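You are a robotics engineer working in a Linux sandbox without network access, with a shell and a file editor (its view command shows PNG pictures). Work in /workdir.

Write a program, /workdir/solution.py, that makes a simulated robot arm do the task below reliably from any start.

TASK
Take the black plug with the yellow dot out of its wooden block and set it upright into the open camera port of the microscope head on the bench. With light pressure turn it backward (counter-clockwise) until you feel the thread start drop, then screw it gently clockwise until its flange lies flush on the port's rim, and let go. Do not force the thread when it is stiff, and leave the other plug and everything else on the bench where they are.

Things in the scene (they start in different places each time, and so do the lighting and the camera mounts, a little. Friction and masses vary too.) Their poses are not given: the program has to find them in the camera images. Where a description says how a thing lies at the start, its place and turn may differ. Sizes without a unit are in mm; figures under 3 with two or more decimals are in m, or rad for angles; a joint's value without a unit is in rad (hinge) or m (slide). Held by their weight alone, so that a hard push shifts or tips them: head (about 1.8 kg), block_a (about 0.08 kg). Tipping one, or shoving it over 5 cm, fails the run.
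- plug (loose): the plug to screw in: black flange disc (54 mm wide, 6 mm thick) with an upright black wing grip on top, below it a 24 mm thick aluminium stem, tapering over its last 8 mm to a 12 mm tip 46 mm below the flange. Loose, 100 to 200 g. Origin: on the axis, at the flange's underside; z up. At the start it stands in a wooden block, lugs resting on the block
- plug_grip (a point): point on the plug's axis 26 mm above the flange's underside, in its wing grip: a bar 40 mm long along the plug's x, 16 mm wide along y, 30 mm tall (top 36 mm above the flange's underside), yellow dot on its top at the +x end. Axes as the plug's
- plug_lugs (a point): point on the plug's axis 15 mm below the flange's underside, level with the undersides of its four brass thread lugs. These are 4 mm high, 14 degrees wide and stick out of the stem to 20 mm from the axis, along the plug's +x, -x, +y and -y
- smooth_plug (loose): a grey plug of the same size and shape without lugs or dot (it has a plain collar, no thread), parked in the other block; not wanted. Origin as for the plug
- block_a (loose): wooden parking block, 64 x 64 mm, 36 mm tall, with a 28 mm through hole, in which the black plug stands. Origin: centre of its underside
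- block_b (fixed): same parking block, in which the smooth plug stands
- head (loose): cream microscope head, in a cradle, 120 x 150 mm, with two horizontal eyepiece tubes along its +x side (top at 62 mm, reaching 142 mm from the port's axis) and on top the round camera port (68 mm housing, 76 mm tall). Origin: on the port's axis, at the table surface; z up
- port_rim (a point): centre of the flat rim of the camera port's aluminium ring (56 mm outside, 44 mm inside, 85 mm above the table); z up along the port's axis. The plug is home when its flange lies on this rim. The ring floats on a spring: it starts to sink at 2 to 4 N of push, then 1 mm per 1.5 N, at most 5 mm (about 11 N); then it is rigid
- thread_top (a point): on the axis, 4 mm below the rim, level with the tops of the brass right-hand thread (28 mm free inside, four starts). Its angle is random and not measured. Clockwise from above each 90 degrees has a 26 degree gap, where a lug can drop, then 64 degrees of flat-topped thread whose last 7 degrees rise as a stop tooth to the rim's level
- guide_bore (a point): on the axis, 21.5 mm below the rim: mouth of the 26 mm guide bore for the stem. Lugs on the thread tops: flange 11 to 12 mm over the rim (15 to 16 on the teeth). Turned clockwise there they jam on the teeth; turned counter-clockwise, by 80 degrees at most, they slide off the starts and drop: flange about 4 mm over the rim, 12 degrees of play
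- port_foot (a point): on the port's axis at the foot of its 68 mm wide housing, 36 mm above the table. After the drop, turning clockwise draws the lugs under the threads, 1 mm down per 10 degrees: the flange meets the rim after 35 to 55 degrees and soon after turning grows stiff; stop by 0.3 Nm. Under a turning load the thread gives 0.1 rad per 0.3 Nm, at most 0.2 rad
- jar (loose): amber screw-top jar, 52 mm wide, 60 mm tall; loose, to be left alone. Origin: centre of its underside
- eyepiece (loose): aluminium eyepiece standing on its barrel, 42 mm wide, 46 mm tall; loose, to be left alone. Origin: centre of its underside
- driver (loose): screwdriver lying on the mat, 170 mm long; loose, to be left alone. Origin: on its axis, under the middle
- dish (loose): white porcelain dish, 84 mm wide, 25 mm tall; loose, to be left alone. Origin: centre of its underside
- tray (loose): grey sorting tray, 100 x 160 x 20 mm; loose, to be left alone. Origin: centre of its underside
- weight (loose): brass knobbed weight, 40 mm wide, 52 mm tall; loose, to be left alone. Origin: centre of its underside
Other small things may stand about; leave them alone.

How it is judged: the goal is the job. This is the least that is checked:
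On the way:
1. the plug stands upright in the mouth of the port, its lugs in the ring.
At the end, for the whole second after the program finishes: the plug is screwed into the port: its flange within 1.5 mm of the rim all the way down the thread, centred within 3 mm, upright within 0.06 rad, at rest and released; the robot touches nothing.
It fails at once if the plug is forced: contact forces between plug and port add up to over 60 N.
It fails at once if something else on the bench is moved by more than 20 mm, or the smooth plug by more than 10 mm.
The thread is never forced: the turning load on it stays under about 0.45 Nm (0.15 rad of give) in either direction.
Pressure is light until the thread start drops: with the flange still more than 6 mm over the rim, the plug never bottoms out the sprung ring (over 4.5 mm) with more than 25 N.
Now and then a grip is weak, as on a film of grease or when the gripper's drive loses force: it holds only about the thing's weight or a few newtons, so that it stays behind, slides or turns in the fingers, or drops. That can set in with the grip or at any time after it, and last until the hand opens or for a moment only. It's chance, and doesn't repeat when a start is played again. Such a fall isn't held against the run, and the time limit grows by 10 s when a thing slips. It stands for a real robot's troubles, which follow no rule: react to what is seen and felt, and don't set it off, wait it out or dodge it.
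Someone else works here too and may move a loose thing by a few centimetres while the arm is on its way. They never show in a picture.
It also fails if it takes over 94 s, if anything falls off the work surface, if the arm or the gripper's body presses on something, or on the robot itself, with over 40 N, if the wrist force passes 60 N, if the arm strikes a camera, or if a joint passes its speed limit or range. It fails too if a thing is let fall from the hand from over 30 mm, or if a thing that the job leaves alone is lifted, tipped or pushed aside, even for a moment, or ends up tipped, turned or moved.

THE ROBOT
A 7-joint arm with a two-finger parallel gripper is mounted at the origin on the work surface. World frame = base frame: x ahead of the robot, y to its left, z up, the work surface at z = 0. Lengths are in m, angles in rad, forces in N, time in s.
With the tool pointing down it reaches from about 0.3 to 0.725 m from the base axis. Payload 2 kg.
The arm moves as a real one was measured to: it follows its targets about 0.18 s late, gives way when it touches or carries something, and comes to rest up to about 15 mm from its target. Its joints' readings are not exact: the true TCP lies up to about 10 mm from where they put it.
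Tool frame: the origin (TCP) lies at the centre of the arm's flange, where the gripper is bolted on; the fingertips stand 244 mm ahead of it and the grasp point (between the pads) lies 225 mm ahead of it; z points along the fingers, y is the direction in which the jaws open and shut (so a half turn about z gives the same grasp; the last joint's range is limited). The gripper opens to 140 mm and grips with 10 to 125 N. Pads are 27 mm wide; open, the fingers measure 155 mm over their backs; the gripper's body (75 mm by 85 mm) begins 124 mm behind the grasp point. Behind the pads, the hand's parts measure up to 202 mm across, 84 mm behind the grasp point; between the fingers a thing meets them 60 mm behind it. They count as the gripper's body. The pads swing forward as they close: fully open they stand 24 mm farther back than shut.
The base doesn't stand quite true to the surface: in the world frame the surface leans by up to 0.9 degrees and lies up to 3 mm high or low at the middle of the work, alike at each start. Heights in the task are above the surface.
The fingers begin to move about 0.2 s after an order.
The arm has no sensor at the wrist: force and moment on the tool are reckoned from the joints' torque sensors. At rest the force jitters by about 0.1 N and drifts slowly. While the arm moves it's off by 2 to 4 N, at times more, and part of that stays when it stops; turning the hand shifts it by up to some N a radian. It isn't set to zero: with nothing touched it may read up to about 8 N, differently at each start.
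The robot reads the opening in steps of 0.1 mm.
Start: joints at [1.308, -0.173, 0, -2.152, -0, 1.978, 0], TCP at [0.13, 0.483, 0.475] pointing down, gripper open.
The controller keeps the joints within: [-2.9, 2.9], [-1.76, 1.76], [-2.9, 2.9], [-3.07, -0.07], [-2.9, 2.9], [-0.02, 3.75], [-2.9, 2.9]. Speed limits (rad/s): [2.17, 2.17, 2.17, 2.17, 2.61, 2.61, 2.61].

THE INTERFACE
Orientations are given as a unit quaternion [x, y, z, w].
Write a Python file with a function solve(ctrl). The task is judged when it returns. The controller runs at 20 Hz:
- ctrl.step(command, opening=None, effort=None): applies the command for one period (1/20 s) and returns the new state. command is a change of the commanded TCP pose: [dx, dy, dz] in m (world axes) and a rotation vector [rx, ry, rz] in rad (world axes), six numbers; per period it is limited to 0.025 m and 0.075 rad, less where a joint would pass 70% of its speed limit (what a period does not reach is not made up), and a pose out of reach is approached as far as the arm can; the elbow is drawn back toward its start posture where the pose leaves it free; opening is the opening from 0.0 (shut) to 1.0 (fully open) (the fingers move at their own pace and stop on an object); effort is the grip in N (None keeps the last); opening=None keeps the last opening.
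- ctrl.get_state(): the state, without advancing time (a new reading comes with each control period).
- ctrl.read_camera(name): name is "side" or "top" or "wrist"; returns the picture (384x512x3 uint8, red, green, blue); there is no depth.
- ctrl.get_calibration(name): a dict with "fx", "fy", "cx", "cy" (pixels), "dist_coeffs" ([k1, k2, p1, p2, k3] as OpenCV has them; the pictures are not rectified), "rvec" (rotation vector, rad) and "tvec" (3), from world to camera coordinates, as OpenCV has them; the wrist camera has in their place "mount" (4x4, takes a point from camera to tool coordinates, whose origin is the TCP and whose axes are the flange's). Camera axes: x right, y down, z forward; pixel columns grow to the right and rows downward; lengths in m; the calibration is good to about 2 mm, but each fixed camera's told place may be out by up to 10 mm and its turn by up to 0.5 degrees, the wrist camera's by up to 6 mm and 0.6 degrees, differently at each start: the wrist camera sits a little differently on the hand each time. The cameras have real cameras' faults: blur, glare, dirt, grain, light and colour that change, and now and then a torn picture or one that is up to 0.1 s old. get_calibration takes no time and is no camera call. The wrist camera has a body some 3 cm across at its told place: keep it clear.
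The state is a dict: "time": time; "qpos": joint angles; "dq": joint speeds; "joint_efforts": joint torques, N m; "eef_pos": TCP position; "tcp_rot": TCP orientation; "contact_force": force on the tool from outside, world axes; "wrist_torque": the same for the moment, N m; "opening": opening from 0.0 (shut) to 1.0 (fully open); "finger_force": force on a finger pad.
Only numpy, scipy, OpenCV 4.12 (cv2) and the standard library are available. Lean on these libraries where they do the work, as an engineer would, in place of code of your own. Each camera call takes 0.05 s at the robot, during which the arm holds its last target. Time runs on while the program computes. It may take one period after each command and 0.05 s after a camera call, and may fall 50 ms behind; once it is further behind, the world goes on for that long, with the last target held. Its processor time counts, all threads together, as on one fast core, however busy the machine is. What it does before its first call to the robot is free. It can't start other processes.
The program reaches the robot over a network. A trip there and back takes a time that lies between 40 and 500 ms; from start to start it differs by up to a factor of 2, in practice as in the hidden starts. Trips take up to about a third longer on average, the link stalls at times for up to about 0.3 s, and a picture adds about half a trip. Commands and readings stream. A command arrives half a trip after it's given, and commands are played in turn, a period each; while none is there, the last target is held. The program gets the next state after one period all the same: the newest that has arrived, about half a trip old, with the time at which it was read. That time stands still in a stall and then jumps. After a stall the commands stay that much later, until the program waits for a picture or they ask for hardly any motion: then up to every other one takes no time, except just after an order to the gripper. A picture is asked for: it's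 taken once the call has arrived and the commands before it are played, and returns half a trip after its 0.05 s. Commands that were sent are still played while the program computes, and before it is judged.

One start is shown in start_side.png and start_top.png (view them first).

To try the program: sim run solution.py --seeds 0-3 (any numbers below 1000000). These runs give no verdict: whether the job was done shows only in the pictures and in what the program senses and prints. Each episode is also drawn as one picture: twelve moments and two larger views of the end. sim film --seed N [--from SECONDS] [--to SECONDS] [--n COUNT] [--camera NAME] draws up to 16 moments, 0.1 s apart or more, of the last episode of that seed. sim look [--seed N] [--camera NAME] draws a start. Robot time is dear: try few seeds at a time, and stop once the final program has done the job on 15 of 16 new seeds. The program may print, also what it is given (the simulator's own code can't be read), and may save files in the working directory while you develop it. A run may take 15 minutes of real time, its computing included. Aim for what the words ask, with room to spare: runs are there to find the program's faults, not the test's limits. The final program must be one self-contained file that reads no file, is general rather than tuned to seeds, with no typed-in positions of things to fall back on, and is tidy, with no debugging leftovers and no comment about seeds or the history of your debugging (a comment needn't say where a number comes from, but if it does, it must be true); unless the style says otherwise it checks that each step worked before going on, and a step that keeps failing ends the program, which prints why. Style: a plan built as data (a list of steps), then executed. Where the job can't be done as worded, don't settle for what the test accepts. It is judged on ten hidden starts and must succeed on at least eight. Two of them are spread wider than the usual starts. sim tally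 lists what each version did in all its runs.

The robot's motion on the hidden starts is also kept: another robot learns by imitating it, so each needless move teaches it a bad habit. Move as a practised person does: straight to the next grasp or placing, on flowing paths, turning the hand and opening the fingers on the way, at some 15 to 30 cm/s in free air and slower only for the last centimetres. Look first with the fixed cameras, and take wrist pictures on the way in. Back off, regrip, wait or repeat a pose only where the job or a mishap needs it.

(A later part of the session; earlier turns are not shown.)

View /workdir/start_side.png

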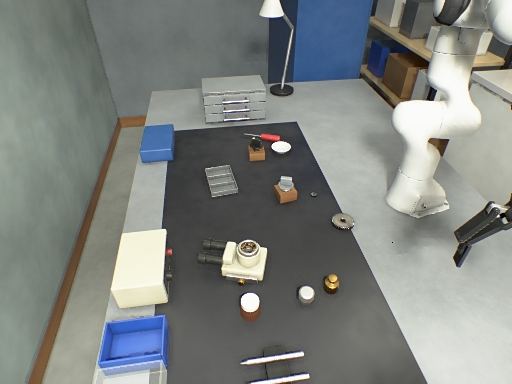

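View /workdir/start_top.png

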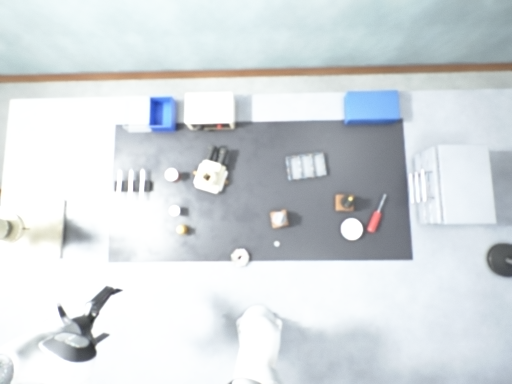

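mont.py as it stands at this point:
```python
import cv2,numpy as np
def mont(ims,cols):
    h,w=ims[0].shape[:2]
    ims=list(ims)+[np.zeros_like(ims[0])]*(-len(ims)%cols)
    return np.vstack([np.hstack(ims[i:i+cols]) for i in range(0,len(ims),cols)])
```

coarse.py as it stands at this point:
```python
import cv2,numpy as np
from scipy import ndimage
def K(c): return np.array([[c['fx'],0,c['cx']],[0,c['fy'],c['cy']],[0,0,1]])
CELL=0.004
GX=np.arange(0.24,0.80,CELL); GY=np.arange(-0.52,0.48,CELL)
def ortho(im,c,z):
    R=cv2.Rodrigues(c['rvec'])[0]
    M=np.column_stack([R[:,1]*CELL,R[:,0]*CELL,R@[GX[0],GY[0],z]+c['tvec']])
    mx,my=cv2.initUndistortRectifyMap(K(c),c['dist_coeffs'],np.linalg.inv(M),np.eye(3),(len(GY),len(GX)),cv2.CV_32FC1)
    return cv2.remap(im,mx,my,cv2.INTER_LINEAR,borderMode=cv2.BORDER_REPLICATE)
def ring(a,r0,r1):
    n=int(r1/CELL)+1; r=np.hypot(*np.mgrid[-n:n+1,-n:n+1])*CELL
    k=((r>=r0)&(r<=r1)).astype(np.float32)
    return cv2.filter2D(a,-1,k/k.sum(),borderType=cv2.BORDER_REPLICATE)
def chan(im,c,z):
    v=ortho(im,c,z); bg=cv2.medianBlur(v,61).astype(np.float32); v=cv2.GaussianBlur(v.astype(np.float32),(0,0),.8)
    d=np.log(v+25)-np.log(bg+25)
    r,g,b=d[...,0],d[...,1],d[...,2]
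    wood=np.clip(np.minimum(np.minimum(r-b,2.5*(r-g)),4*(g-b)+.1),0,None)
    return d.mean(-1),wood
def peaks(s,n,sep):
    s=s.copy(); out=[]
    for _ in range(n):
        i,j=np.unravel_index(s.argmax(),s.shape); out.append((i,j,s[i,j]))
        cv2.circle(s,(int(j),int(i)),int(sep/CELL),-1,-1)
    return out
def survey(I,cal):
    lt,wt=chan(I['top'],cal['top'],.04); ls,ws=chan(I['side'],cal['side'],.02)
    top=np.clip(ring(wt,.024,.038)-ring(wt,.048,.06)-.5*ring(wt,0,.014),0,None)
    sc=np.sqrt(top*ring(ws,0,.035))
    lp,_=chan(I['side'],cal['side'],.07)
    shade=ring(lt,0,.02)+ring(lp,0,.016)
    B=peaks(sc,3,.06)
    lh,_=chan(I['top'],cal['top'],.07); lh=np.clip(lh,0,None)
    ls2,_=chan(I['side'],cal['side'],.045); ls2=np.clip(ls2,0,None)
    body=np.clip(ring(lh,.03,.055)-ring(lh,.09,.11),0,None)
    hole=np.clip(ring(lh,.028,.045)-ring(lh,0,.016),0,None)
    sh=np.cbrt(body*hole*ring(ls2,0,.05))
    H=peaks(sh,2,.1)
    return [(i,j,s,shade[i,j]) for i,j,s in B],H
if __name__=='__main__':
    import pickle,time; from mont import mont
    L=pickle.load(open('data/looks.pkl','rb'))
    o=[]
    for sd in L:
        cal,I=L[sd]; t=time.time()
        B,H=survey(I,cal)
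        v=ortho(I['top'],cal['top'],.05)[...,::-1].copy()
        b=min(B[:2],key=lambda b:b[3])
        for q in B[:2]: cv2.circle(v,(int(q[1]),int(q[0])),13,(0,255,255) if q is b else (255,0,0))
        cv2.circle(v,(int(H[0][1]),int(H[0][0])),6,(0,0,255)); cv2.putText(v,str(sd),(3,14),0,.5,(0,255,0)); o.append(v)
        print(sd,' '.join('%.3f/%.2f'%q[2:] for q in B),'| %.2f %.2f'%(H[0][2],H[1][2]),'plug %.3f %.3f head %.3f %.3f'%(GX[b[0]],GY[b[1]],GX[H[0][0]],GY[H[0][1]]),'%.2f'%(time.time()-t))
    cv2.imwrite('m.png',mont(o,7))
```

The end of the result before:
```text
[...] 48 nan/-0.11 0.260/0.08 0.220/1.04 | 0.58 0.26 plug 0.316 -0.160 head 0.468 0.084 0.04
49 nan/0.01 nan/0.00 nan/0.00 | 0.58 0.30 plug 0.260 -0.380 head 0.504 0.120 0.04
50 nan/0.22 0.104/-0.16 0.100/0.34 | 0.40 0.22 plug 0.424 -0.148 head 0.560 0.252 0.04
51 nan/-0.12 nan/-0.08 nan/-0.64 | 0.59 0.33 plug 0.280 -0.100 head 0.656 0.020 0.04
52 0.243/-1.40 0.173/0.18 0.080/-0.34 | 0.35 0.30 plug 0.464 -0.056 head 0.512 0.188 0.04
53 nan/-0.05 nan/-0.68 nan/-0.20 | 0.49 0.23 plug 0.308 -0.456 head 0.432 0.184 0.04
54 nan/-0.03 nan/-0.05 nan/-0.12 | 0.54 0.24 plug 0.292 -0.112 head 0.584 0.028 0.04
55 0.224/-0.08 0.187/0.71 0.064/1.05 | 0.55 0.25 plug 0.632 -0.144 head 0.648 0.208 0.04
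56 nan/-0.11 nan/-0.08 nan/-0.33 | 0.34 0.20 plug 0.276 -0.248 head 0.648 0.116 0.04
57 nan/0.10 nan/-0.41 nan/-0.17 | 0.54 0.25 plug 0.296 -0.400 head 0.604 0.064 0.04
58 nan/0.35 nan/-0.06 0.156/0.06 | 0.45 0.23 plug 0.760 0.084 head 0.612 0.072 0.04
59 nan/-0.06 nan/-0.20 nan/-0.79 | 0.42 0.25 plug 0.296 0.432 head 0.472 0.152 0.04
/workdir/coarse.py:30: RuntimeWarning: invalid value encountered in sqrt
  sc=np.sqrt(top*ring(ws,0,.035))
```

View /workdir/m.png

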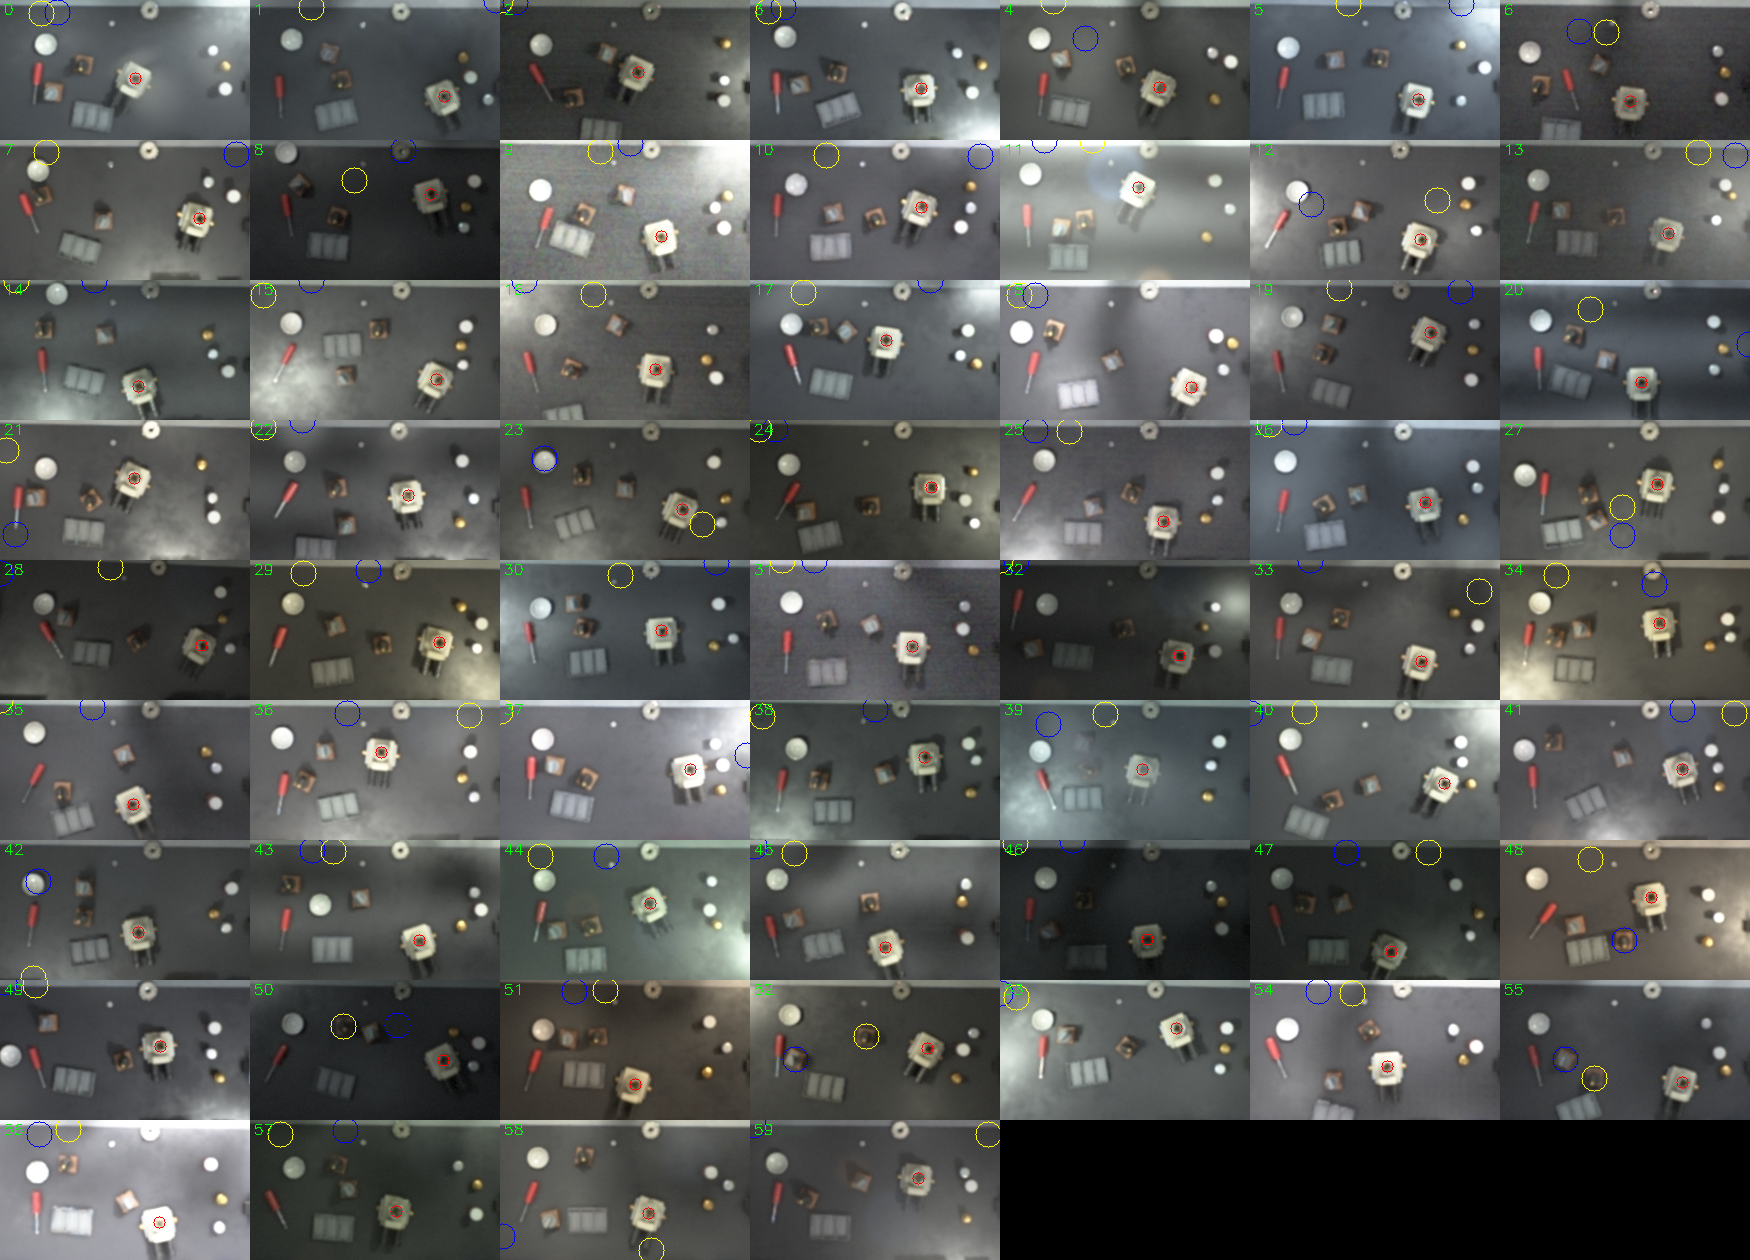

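```bash
cd /workdir; sed -i 's/sc=np.sqrt(top\*ring(ws,0,.035))/sc=np.sqrt(np.abs(top*ring(ws,0,.035)))/' coarse.py; python3 coarse.py | cut -c1-100
```

View /workdir/m.png

```text
0 0.277/-0.15 0.226/1.00 0.087/0.02 | 0.44 0.26 plug 0.496 -0.188 head 0.552 0.020 0.05
1 0.233/-0.11 0.182/0.41 0.083/-0.05 | 0.49 0.26 plug 0.560 -0.156 head 0.624 0.256 0.04
2 0.284/-0.10 0.234/1.27 0.082/0.15 | 0.59 0.26 plug 0.632 -0.228 head 0.528 0.032 0.04
3 0.231/0.10 0.206/1.03 0.083/0.00 | 0.50 0.27 plug 0.528 -0.176 head 0.592 0.164 0.04
4 0.248/-0.11 0.226/0.94 0.068/0.12 | 0.43 0.34 plug 0.504 -0.016 head 0.588 0.116 0.04
5 0.229/-0.24 0.211/0.91 0.071/0.06 | 0.50 0.23 plug 0.468 0.000 head 0.636 0.152 0.04
6 0.278/-0.49 0.226/0.50 0.091/0.24 | 0.53 0.27 plug 0.580 -0.360 head 0.644 0.000 0.04
7 0.205/0.05 0.151/0.95 0.092/-0.24 | 0.45 0.25 plug 0.460 -0.356 head 0.552 0.276 0.04
8 0.167/-0.21 0.142/0.29 0.053/0.02 | 0.37 0.19 plug 0.544 -0.172 head 0.456 0.200 0.04
9 0.246/-0.22 0.188/0.90 0.109/0.07 | 0.46 0.20 plug 0.536 -0.180 head 0.624 0.124 0.04
10 0.227/0.06 0.197/0.79 0.074/0.87 | 0.46 0.26 plug 0.552 -0.016 head 0.508 0.164 0.04
11 0.171/-0.17 0.130/0.63 0.063/0.12 | 0.29 0.15 plug 0.556 -0.180 head 0.428 0.032 0.04
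12 0.172/-0.53 0.162/0.27 0.072/-0.04 | 0.34 0.20 plug 0.584 -0.176 head 0.636 0.160 0.04
13 0.185/0.99 0.180/-0.27 0.078/0.40 | 0.40 0.23 plug 0.544 -0.056 head 0.612 0.152 0.04
14 0.215/-0.65 0.181/0.66 0.065/-0.14 | 0.39 0.20 plug 0.436 -0.348 head 0.664 0.032 0.04
15 0.224/-0.31 0.135/0.09 0.068/-0.05 | 0.35 0.24 plug 0.436 -0.008 head 0.636 0.224 0.04
16 0.228/-0.51 0.211/0.21 0.079/0.20 | 0.36 0.27 plug 0.596 -0.236 head 0.596 0.100 0.04
17 0.204/-0.01 0.165/0.96 0.098/0.15 | 0.57 0.24 plug 0.428 -0.248 head 0.480 0.024 0.04
18 0.242/-0.44 0.167/0.54 0.069/0.28 | 0.41 0.17 plug 0.440 -0.308 head 0.668 0.244 0.04
19 0.236/-0.97 0.200/-0.01 0.062/0.16 | 0.39 0.20 plug 0.536 -0.232 head 0.448 0.200 0.04
20 0.235/-0.57 0.179/0.55 0.089/0.29 | 0.46 0.27 plug 0.456 -0.228 head 0.648 0.044 0.04
21 0.241/-0.17 0.225/0.84 0.107/0.41 | 0.51 0.26 plug 0.560 -0.156 head 0.472 0.016 0.04
22 0.259/-0.09 0.192/1.01 0.076/-0.01 | 0.51 0.21 plug 0.512 -0.172 head 0.540 0.112 0.04
23 0.217/-0.47 0.162/0.48 0.078/1.71 | 0.45 0.27 plug 0.460 -0.192 head 0.596 0.208 0.04
24 0.285/-0.20 0.216/1.06 0.101/0.24 | 0.54 0.29 plug 0.584 -0.036 head 0.508 0.204 0.04
25 0.204/-0.46 0.166/0.55 0.063/0.08 | 0.43 0.26 plug 0.528 0.008 head 0.644 0.132 0.04
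26 0.239/-0.10 0.195/0.66 0.076/0.22 | 0.44 0.21 plug 0.580 -0.228 head 0.568 0.180 0.04
27 0.238/-0.29 0.198/0.63 0.069/0.03 | 0.48 0.29 plug 0.532 -0.168 head 0.496 0.108 0.04
28 0.142/0.39 0.130/-0.17 0.077/0.05 | 0.34 0.27 plug 0.568 0.028 head 0.580 0.284 0.04
29 0.213/0.73 0.186/-0.16 0.081/-0.07 | 0.42 0.24 plug 0.576 0.012 head 0.568 0.236 0.04
30 0.217/-0.82 0.192/0.16 0.069/0.04 | 0.38 0.22 plug 0.512 -0.188 head 0.520 0.124 0.04
31 0.210/-0.31 0.159/0.76 0.102/0.09 | 0.48 0.20 plug 0.480 -0.216 head 0.584 0.128 0.04
32 0.213/0.10 0.207/1.06 0.091/0.54 | 0.50 0.27 plug 0.512 -0.020 head 0.620 0.196 0.04
33 0.227/-0.10 0.184/0.78 0.070/-0.14 | 0.48 0.21 plug 0.468 -0.160 head 0.644 0.164 0.04
34 0.154/0.15 0.125/-0.28 0.123/0.27 | 0.41 0.31 plug 0.516 -0.136 head 0.492 0.116 0.04
35 0.219/-0.27 0.192/0.69 0.082/1.50 | 0.54 0.25 plug 0.604 -0.272 head 0.656 0.012 0.04
36 0.246/-0.08 0.211/0.75 0.087/0.16 | 0.48 0.25 plug 0.564 -0.304 head 0.448 0.004 0.04
37 0.274/-0.21 0.227/1.26 0.117/0.34 | 0.41 0.29 plug 0.556 -0.172 head 0.516 0.240 0.04
38 0.235/-0.46 0.187/0.68 0.063/1.61 | 0.46 0.26 plug 0.560 -0.248 head 0.468 0.176 0.04
39 0.073/-0.00 0.072/0.21 0.064/-0.04 | 0.26 0.20 plug 0.512 -0.168 head 0.516 0.048 0.04
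40 0.259/-0.02 0.215/0.91 0.093/0.48 | 0.50 0.25 plug 0.640 -0.192 head 0.572 0.256 0.04
41 0.268/-0.25 0.185/0.79 0.087/0.04 | 0.44 0.28 plug 0.404 -0.308 head 0.516 0.208 0.04
42 0.240/-0.18 0.166/0.73 0.073/-0.15 | 0.46 0.25 plug 0.548 -0.188 head 0.608 0.032 0.04
43 0.238/-0.26 0.237/0.95 0.091/0.02 | 0.57 0.26 plug 0.412 -0.360 head 0.640 0.156 0.04
44 0.211/0.15 0.201/0.99 0.081/0.20 | 0.50 0.25 plug 0.584 -0.156 head 0.492 0.080 0.04
45 0.231/0.02 0.193/0.77 0.103/1.34 | 0.56 0.24 plug 0.488 -0.040 head 0.668 0.020 0.04
46 0.186/-0.41 0.160/0.69 0.076/0.23 | 0.48 0.25 plug 0.476 -0.184 head 0.636 0.068 0.04
47 0.225/0.13 0.200/1.06 0.090/0.05 | 0.48 0.25 plug 0.496 -0.304 head 0.684 0.044 0.04
48 0.260/0.08 0.220/1.04 0.135/0.39 | 0.58 0.26 plug 0.640 -0.024 head 0.468 0.084 0.04
49 0.270/-0.13 0.247/1.07 0.106/0.51 | 0.58 0.30 plug 0.560 -0.024 head 0.504 0.120 0.04
50 0.104/-0.16 0.100/0.34 0.056/0.06 | 0.40 0.22 plug 0.424 -0.148 head 0.560 0.252 0.04
51 0.273/-0.11 0.227/1.13 0.114/0.51 | 0.59 0.33 plug 0.464 -0.132 head 0.656 0.020 0.04
52 0.243/-1.40 0.173/0.18 0.080/-0.34 | 0.35 0.30 plug 0.464 -0.056 head 0.512 0.188 0.04
53 0.229/-0.24 0.193/0.02 0.062/0.12 | 0.49 0.23 plug 0.508 -0.016 head 0.432 0.184 0.04
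54 0.246/0.21 0.184/0.57 0.061/0.04 | 0.54 0.24 plug 0.440 -0.048 head 0.584 0.028 0.04
55 0.224/-0.08 0.187/0.71 0.064/1.05 | 0.55 0.25 plug 0.632 -0.144 head 0.648 0.208 0.04
56 0.227/-0.21 0.166/0.80 0.109/0.22 | 0.34 0.20 plug 0.412 -0.252 head 0.648 0.116 0.04
57 0.247/-0.27 0.183/1.17 0.073/0.12 | 0.54 0.25 plug 0.416 -0.172 head 0.604 0.064 0.04
58 0.156/0.06 0.146/0.74 0.068/0.79 | 0.45 0.23 plug 0.380 -0.184 head 0.612 0.072 0.04
59 0.232/-0.01 0.183/1.00 0.090/-0.09 | 0.42 0.25 plug 0.552 -0.296 head 0.472 0.152 0.04
```

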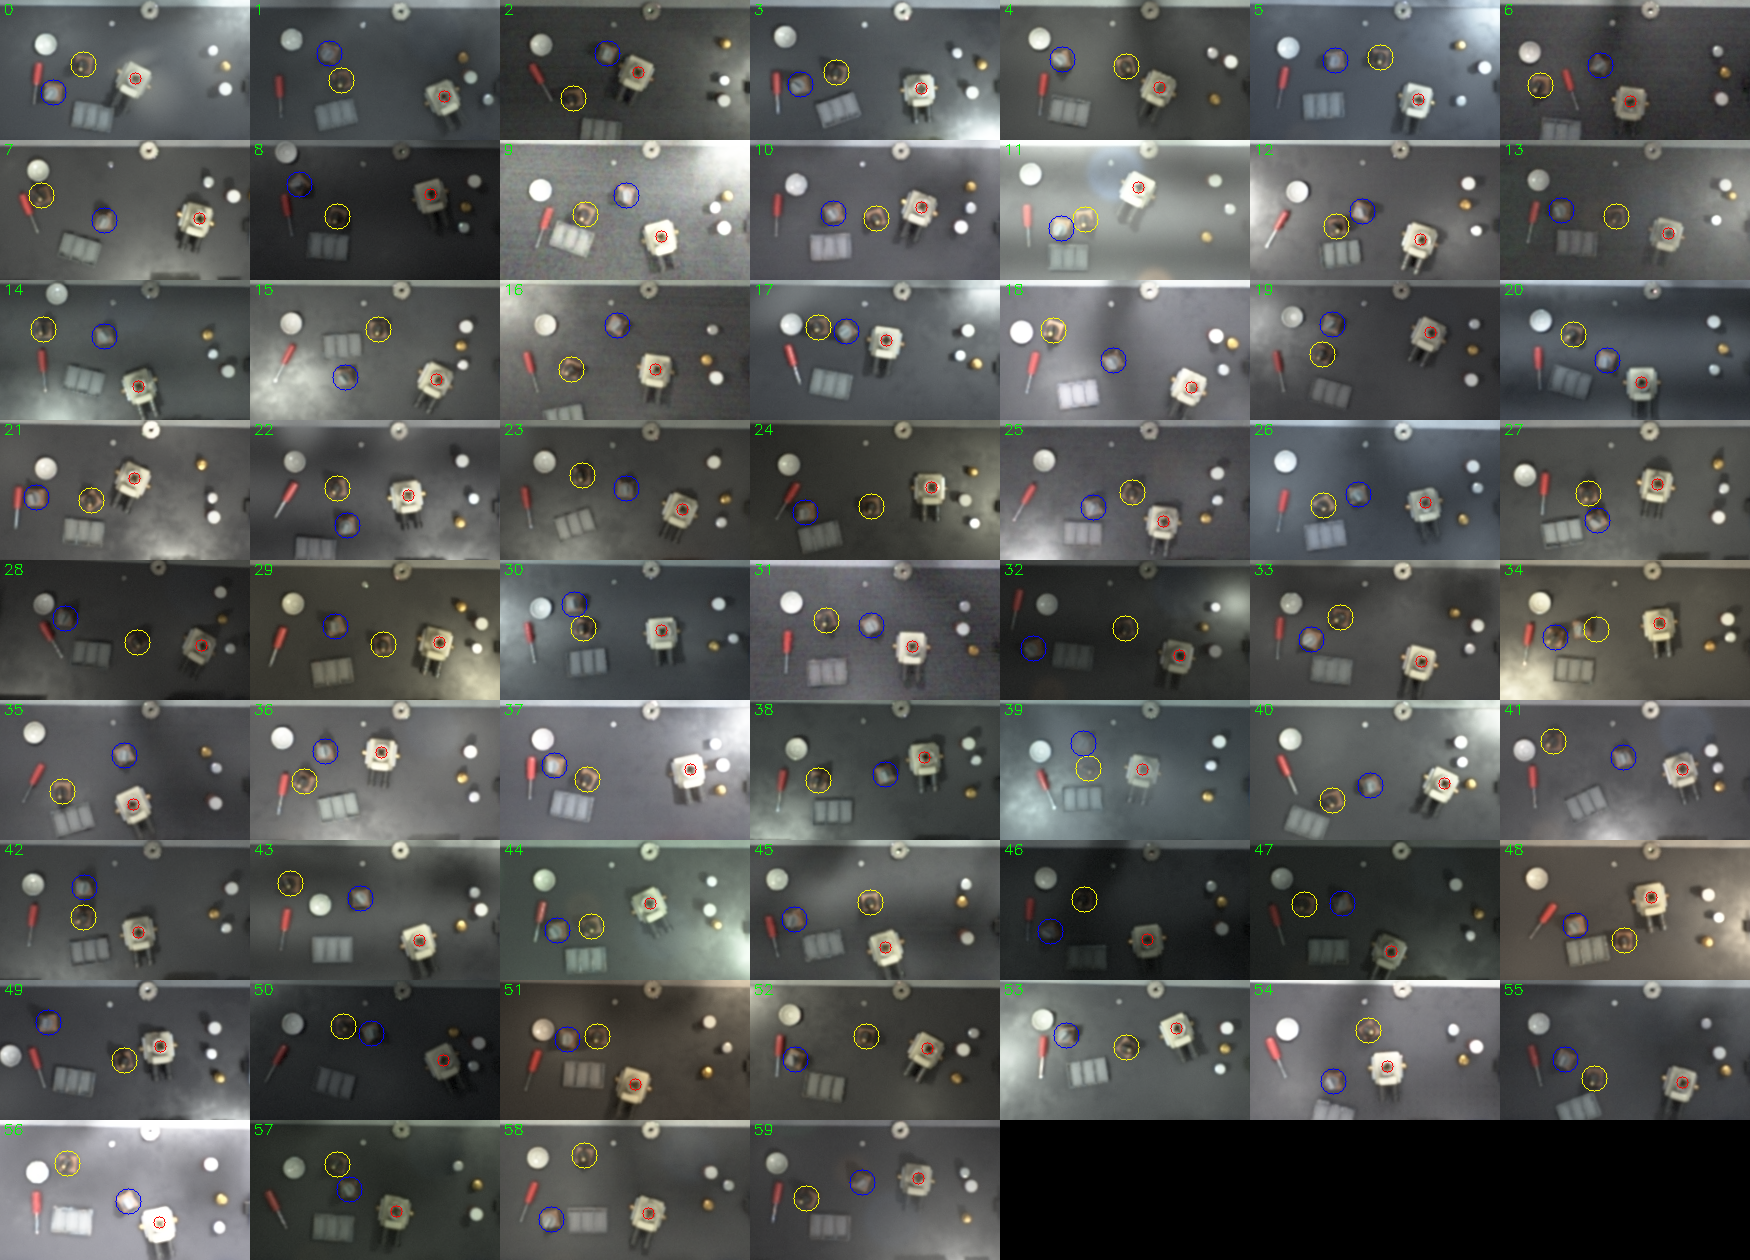

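```bash
cd /workdir; cat > probe1.py <<'E'
import numpy as np, cv2, pickle
from scipy.spatial.transform import Rotation as Ro
def down(yaw): return Ro.from_euler('z',yaw)*Ro.from_euler('x',np.pi)
def solve(ctrl):
    log=[];pics=[]
    s=ctrl.get_state(); cal={n:ctrl.get_calibration(n) for n in ("side","top","wrist")}
    P=s['eef_pos'].copy(); R=Ro.from_quat(s['tcp_rot'])
    def step(p,r,o=None):
        nonlocal P,R
        s=ctrl.step(np.r_[p-P,(r*R.inv()).as_rotvec()],opening=o); P,R=p.copy(),r
        log.append((P.copy(),R.as_quat(),s))
    def move(p,yaw,T,o=None):
        p0,r0=P.copy(),R; d=(down(yaw)*r0.inv()).as_rotvec(); n=int(T*20)
        for i in range(1,n+1):
            u=i/n; u=u*u*(3-2*u); step(p0+(np.array(p)-p0)*u,Ro.from_rotvec(d*u)*r0,o)
    def hold(T,o=None):
        for i in range(int(T*20)): step(P,R,o)
    def pic():
        a=ctrl.get_state(); im=ctrl.read_camera('wrist'); pics.append((len(log),a,ctrl.get_state(),im))
    pic()
    move([.50,.10,.46],0.3,2.6,.45); pic(); hold(.8); pic()
    move([.496,-.12,.44],0,1.5); hold(.8); pic()
    move([.496,-.188,.40],0,1); hold(.8); pic()
    move([.496,-.188,.36],0,1); hold(1.2); pic()
    move([.499,-.188,.36],0,.3); hold(1)
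    move([.502,-.188,.36],0,.3); hold(1)
    move([.502,-.185,.36],0,.3); hold(1)
    move([.502,-.182,.36],0,.3); hold(1)
    move([.496,-.188,.36],0,.3); hold(1)
    hold(1,.115); pic(); hold(1,.45)
    move([.496,-.188,.43],0,1,.115)
    move([.552,-.04,.42],0,1.2); hold(.8); pic()
    move([.552,.02,.42],0,1); hold(.8); pic()
    move([.552,.02,.39],0,1); hold(.8); pic()
    for y in np.r_[np.linspace(0,.8,50),np.linspace(.8,0,50)]: step(P,down(y))
    hold(1)
    for z in np.r_[np.linspace(.39,.37,30),np.linspace(.37,.39,30)]: step(np.array([.552,.02,z]),R)
    hold(1)
    pickle.dump((cal,log,pics),open("data/p1.pkl","wb"))
E
sim run probe1.py --seeds 0
cat > plot.py <<'E'
import cv2,numpy as np
COL=[(0,0,220),(0,150,0),(220,0,0),(0,140,200),(160,0,160),(90,90,90),(150,150,0)]
def plot(panels,fn,W=1600,H=210,xl=None):
    out=[]
    for title,t,Y in panels:
        t=np.asarray(t);Y=np.asarray(Y,float).reshape(len(t),-1)
        if xl: m=(t>=xl[0])&(t<=xl[1]); t,Y=t[m],Y[m]
        im=np.full((H,W,3),255,np.uint8); lo,hi=np.nanmin(Y),np.nanmax(Y); hi+=1e-9
        t0,t1=xl or (t.min(),t.max())
        fx=lambda v:60+(v-t0)/(t1-t0)*(W-70); fy=lambda v:H-18-(v-lo)/(hi-lo)*(H-30)
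        st=10**np.floor(np.log10((hi-lo)/3)); st*= 5 if (hi-lo)/st>20 else 2 if (hi-lo)/st>9 else 1
        for v in np.arange(np.ceil(lo/st)*st,hi,st):
            cv2.line(im,(60,int(fy(v))),(W,int(fy(v))),(225,)*3); cv2.putText(im,'%.4g'%round(v,6),(2,int(fy(v))+4),0,.4,(0,0,0))
        for v in np.arange(np.ceil(t0),t1,1 if t1-t0<50 else 2):
            cv2.line(im,(int(fx(v)),0),(int(fx(v)),H-15),(225,)*3); cv2.putText(im,'%d'%v,(int(fx(v))-5,H-3),0,.4,(0,0,0))
        for k in range(Y.shape[1]): cv2.polylines(im,[(np.c_[fx(t),fy(Y[:,k])]*16).astype(np.int32)],False,COL[k%7],1,cv2.LINE_AA,4)
        cv2.putText(im,title,(70,14),0,.5,(0,0,0)); out.append(im)
    cv2.imwrite(fn,np.vstack(out))
E
cat > an1.py <<'E'
import pickle,numpy as np,cv2
from plot import plot; from mont import mont
from scipy.spatial.transform import Rotation as Ro
cal,log,pics=pickle.load(open('data/p1.pkl','rb'))
g=lambda k:np.array([l[2][k] for l in log]); t=g('time'); P=np.array([l[0] for l in log]); Q=Ro.from_quat([l[1] for l in log])
e=(Ro.from_quat(g('tcp_rot'))*Q.inv()).as_rotvec()
plot([('pos err mm',t,np.clip((g('eef_pos')-P)*1e3,-15,15)),('rot err deg',t,np.clip(np.degrees(e),-4,4)),('F',t,g('contact_force')),('T',t,g('wrist_torque')),('Tz, tau7',t,np.c_[g('wrist_torque')[:,2],g('joint_efforts')[:,6]]),('dt',t[1:],np.diff(t)),('open',t,g('opening'))],'p.png')
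for n,a,b,im in pics: print(n,a['time'],b['time'],log[min(n,len(log)-1)][2]['time'],b['eef_pos'],b['opening'])
cv2.imwrite('m.png',mont([p[3][...,::-1] for p in pics],3))
E
python3 an1.py
```

View /workdir/m.png

View /workdir/p.png

```text
seed 0: ran (37.41 s)
  peaks (forces smoothed over 0.04 s; joint_speed as a share of its limit): {'wrist_N': 0.93, 'joint_speed': 0.2}
seed 0 drawn, picture: /workdir/pics/film_2_0.png
1 run
0 0.0 0.0917 0.1417 [0.12992573 0.4828919  0.47591695] 1.0
52 2.6917 2.8083 2.8583 [0.49094934 0.10067088 0.45910665] 0.44999999999999996
68 3.6083 3.725 3.775 [0.4947631  0.10016585 0.4595946 ] 0.44999999999999996
114 6.025 6.1417 6.1917 [ 0.49424801 -0.11754006  0.44231194] 0.44999999999999996
150 7.9417 8.0583 8.1083 [ 0.49355545 -0.1847191   0.4004184 ] 0.44999999999999996
194 10.2583 10.425 10.475 [ 0.4997944  -0.18694573  0.36335064] 0.44999999999999996
344 17.925 18.0833 18.1333 [ 0.50021929 -0.18716105  0.36276755] 0.11499999999999999
424 22.0833 22.2 22.25 [ 0.54683686 -0.04087427  0.41972997] 0.11499999999999999
460 24.0 24.1167 24.1667 [0.54805711 0.01843565 0.41971763] 0.11499999999999999
496 25.9167 26.0333 26.0833 [0.55523141 0.01870485 0.39347911] 0.11499999999999999
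```

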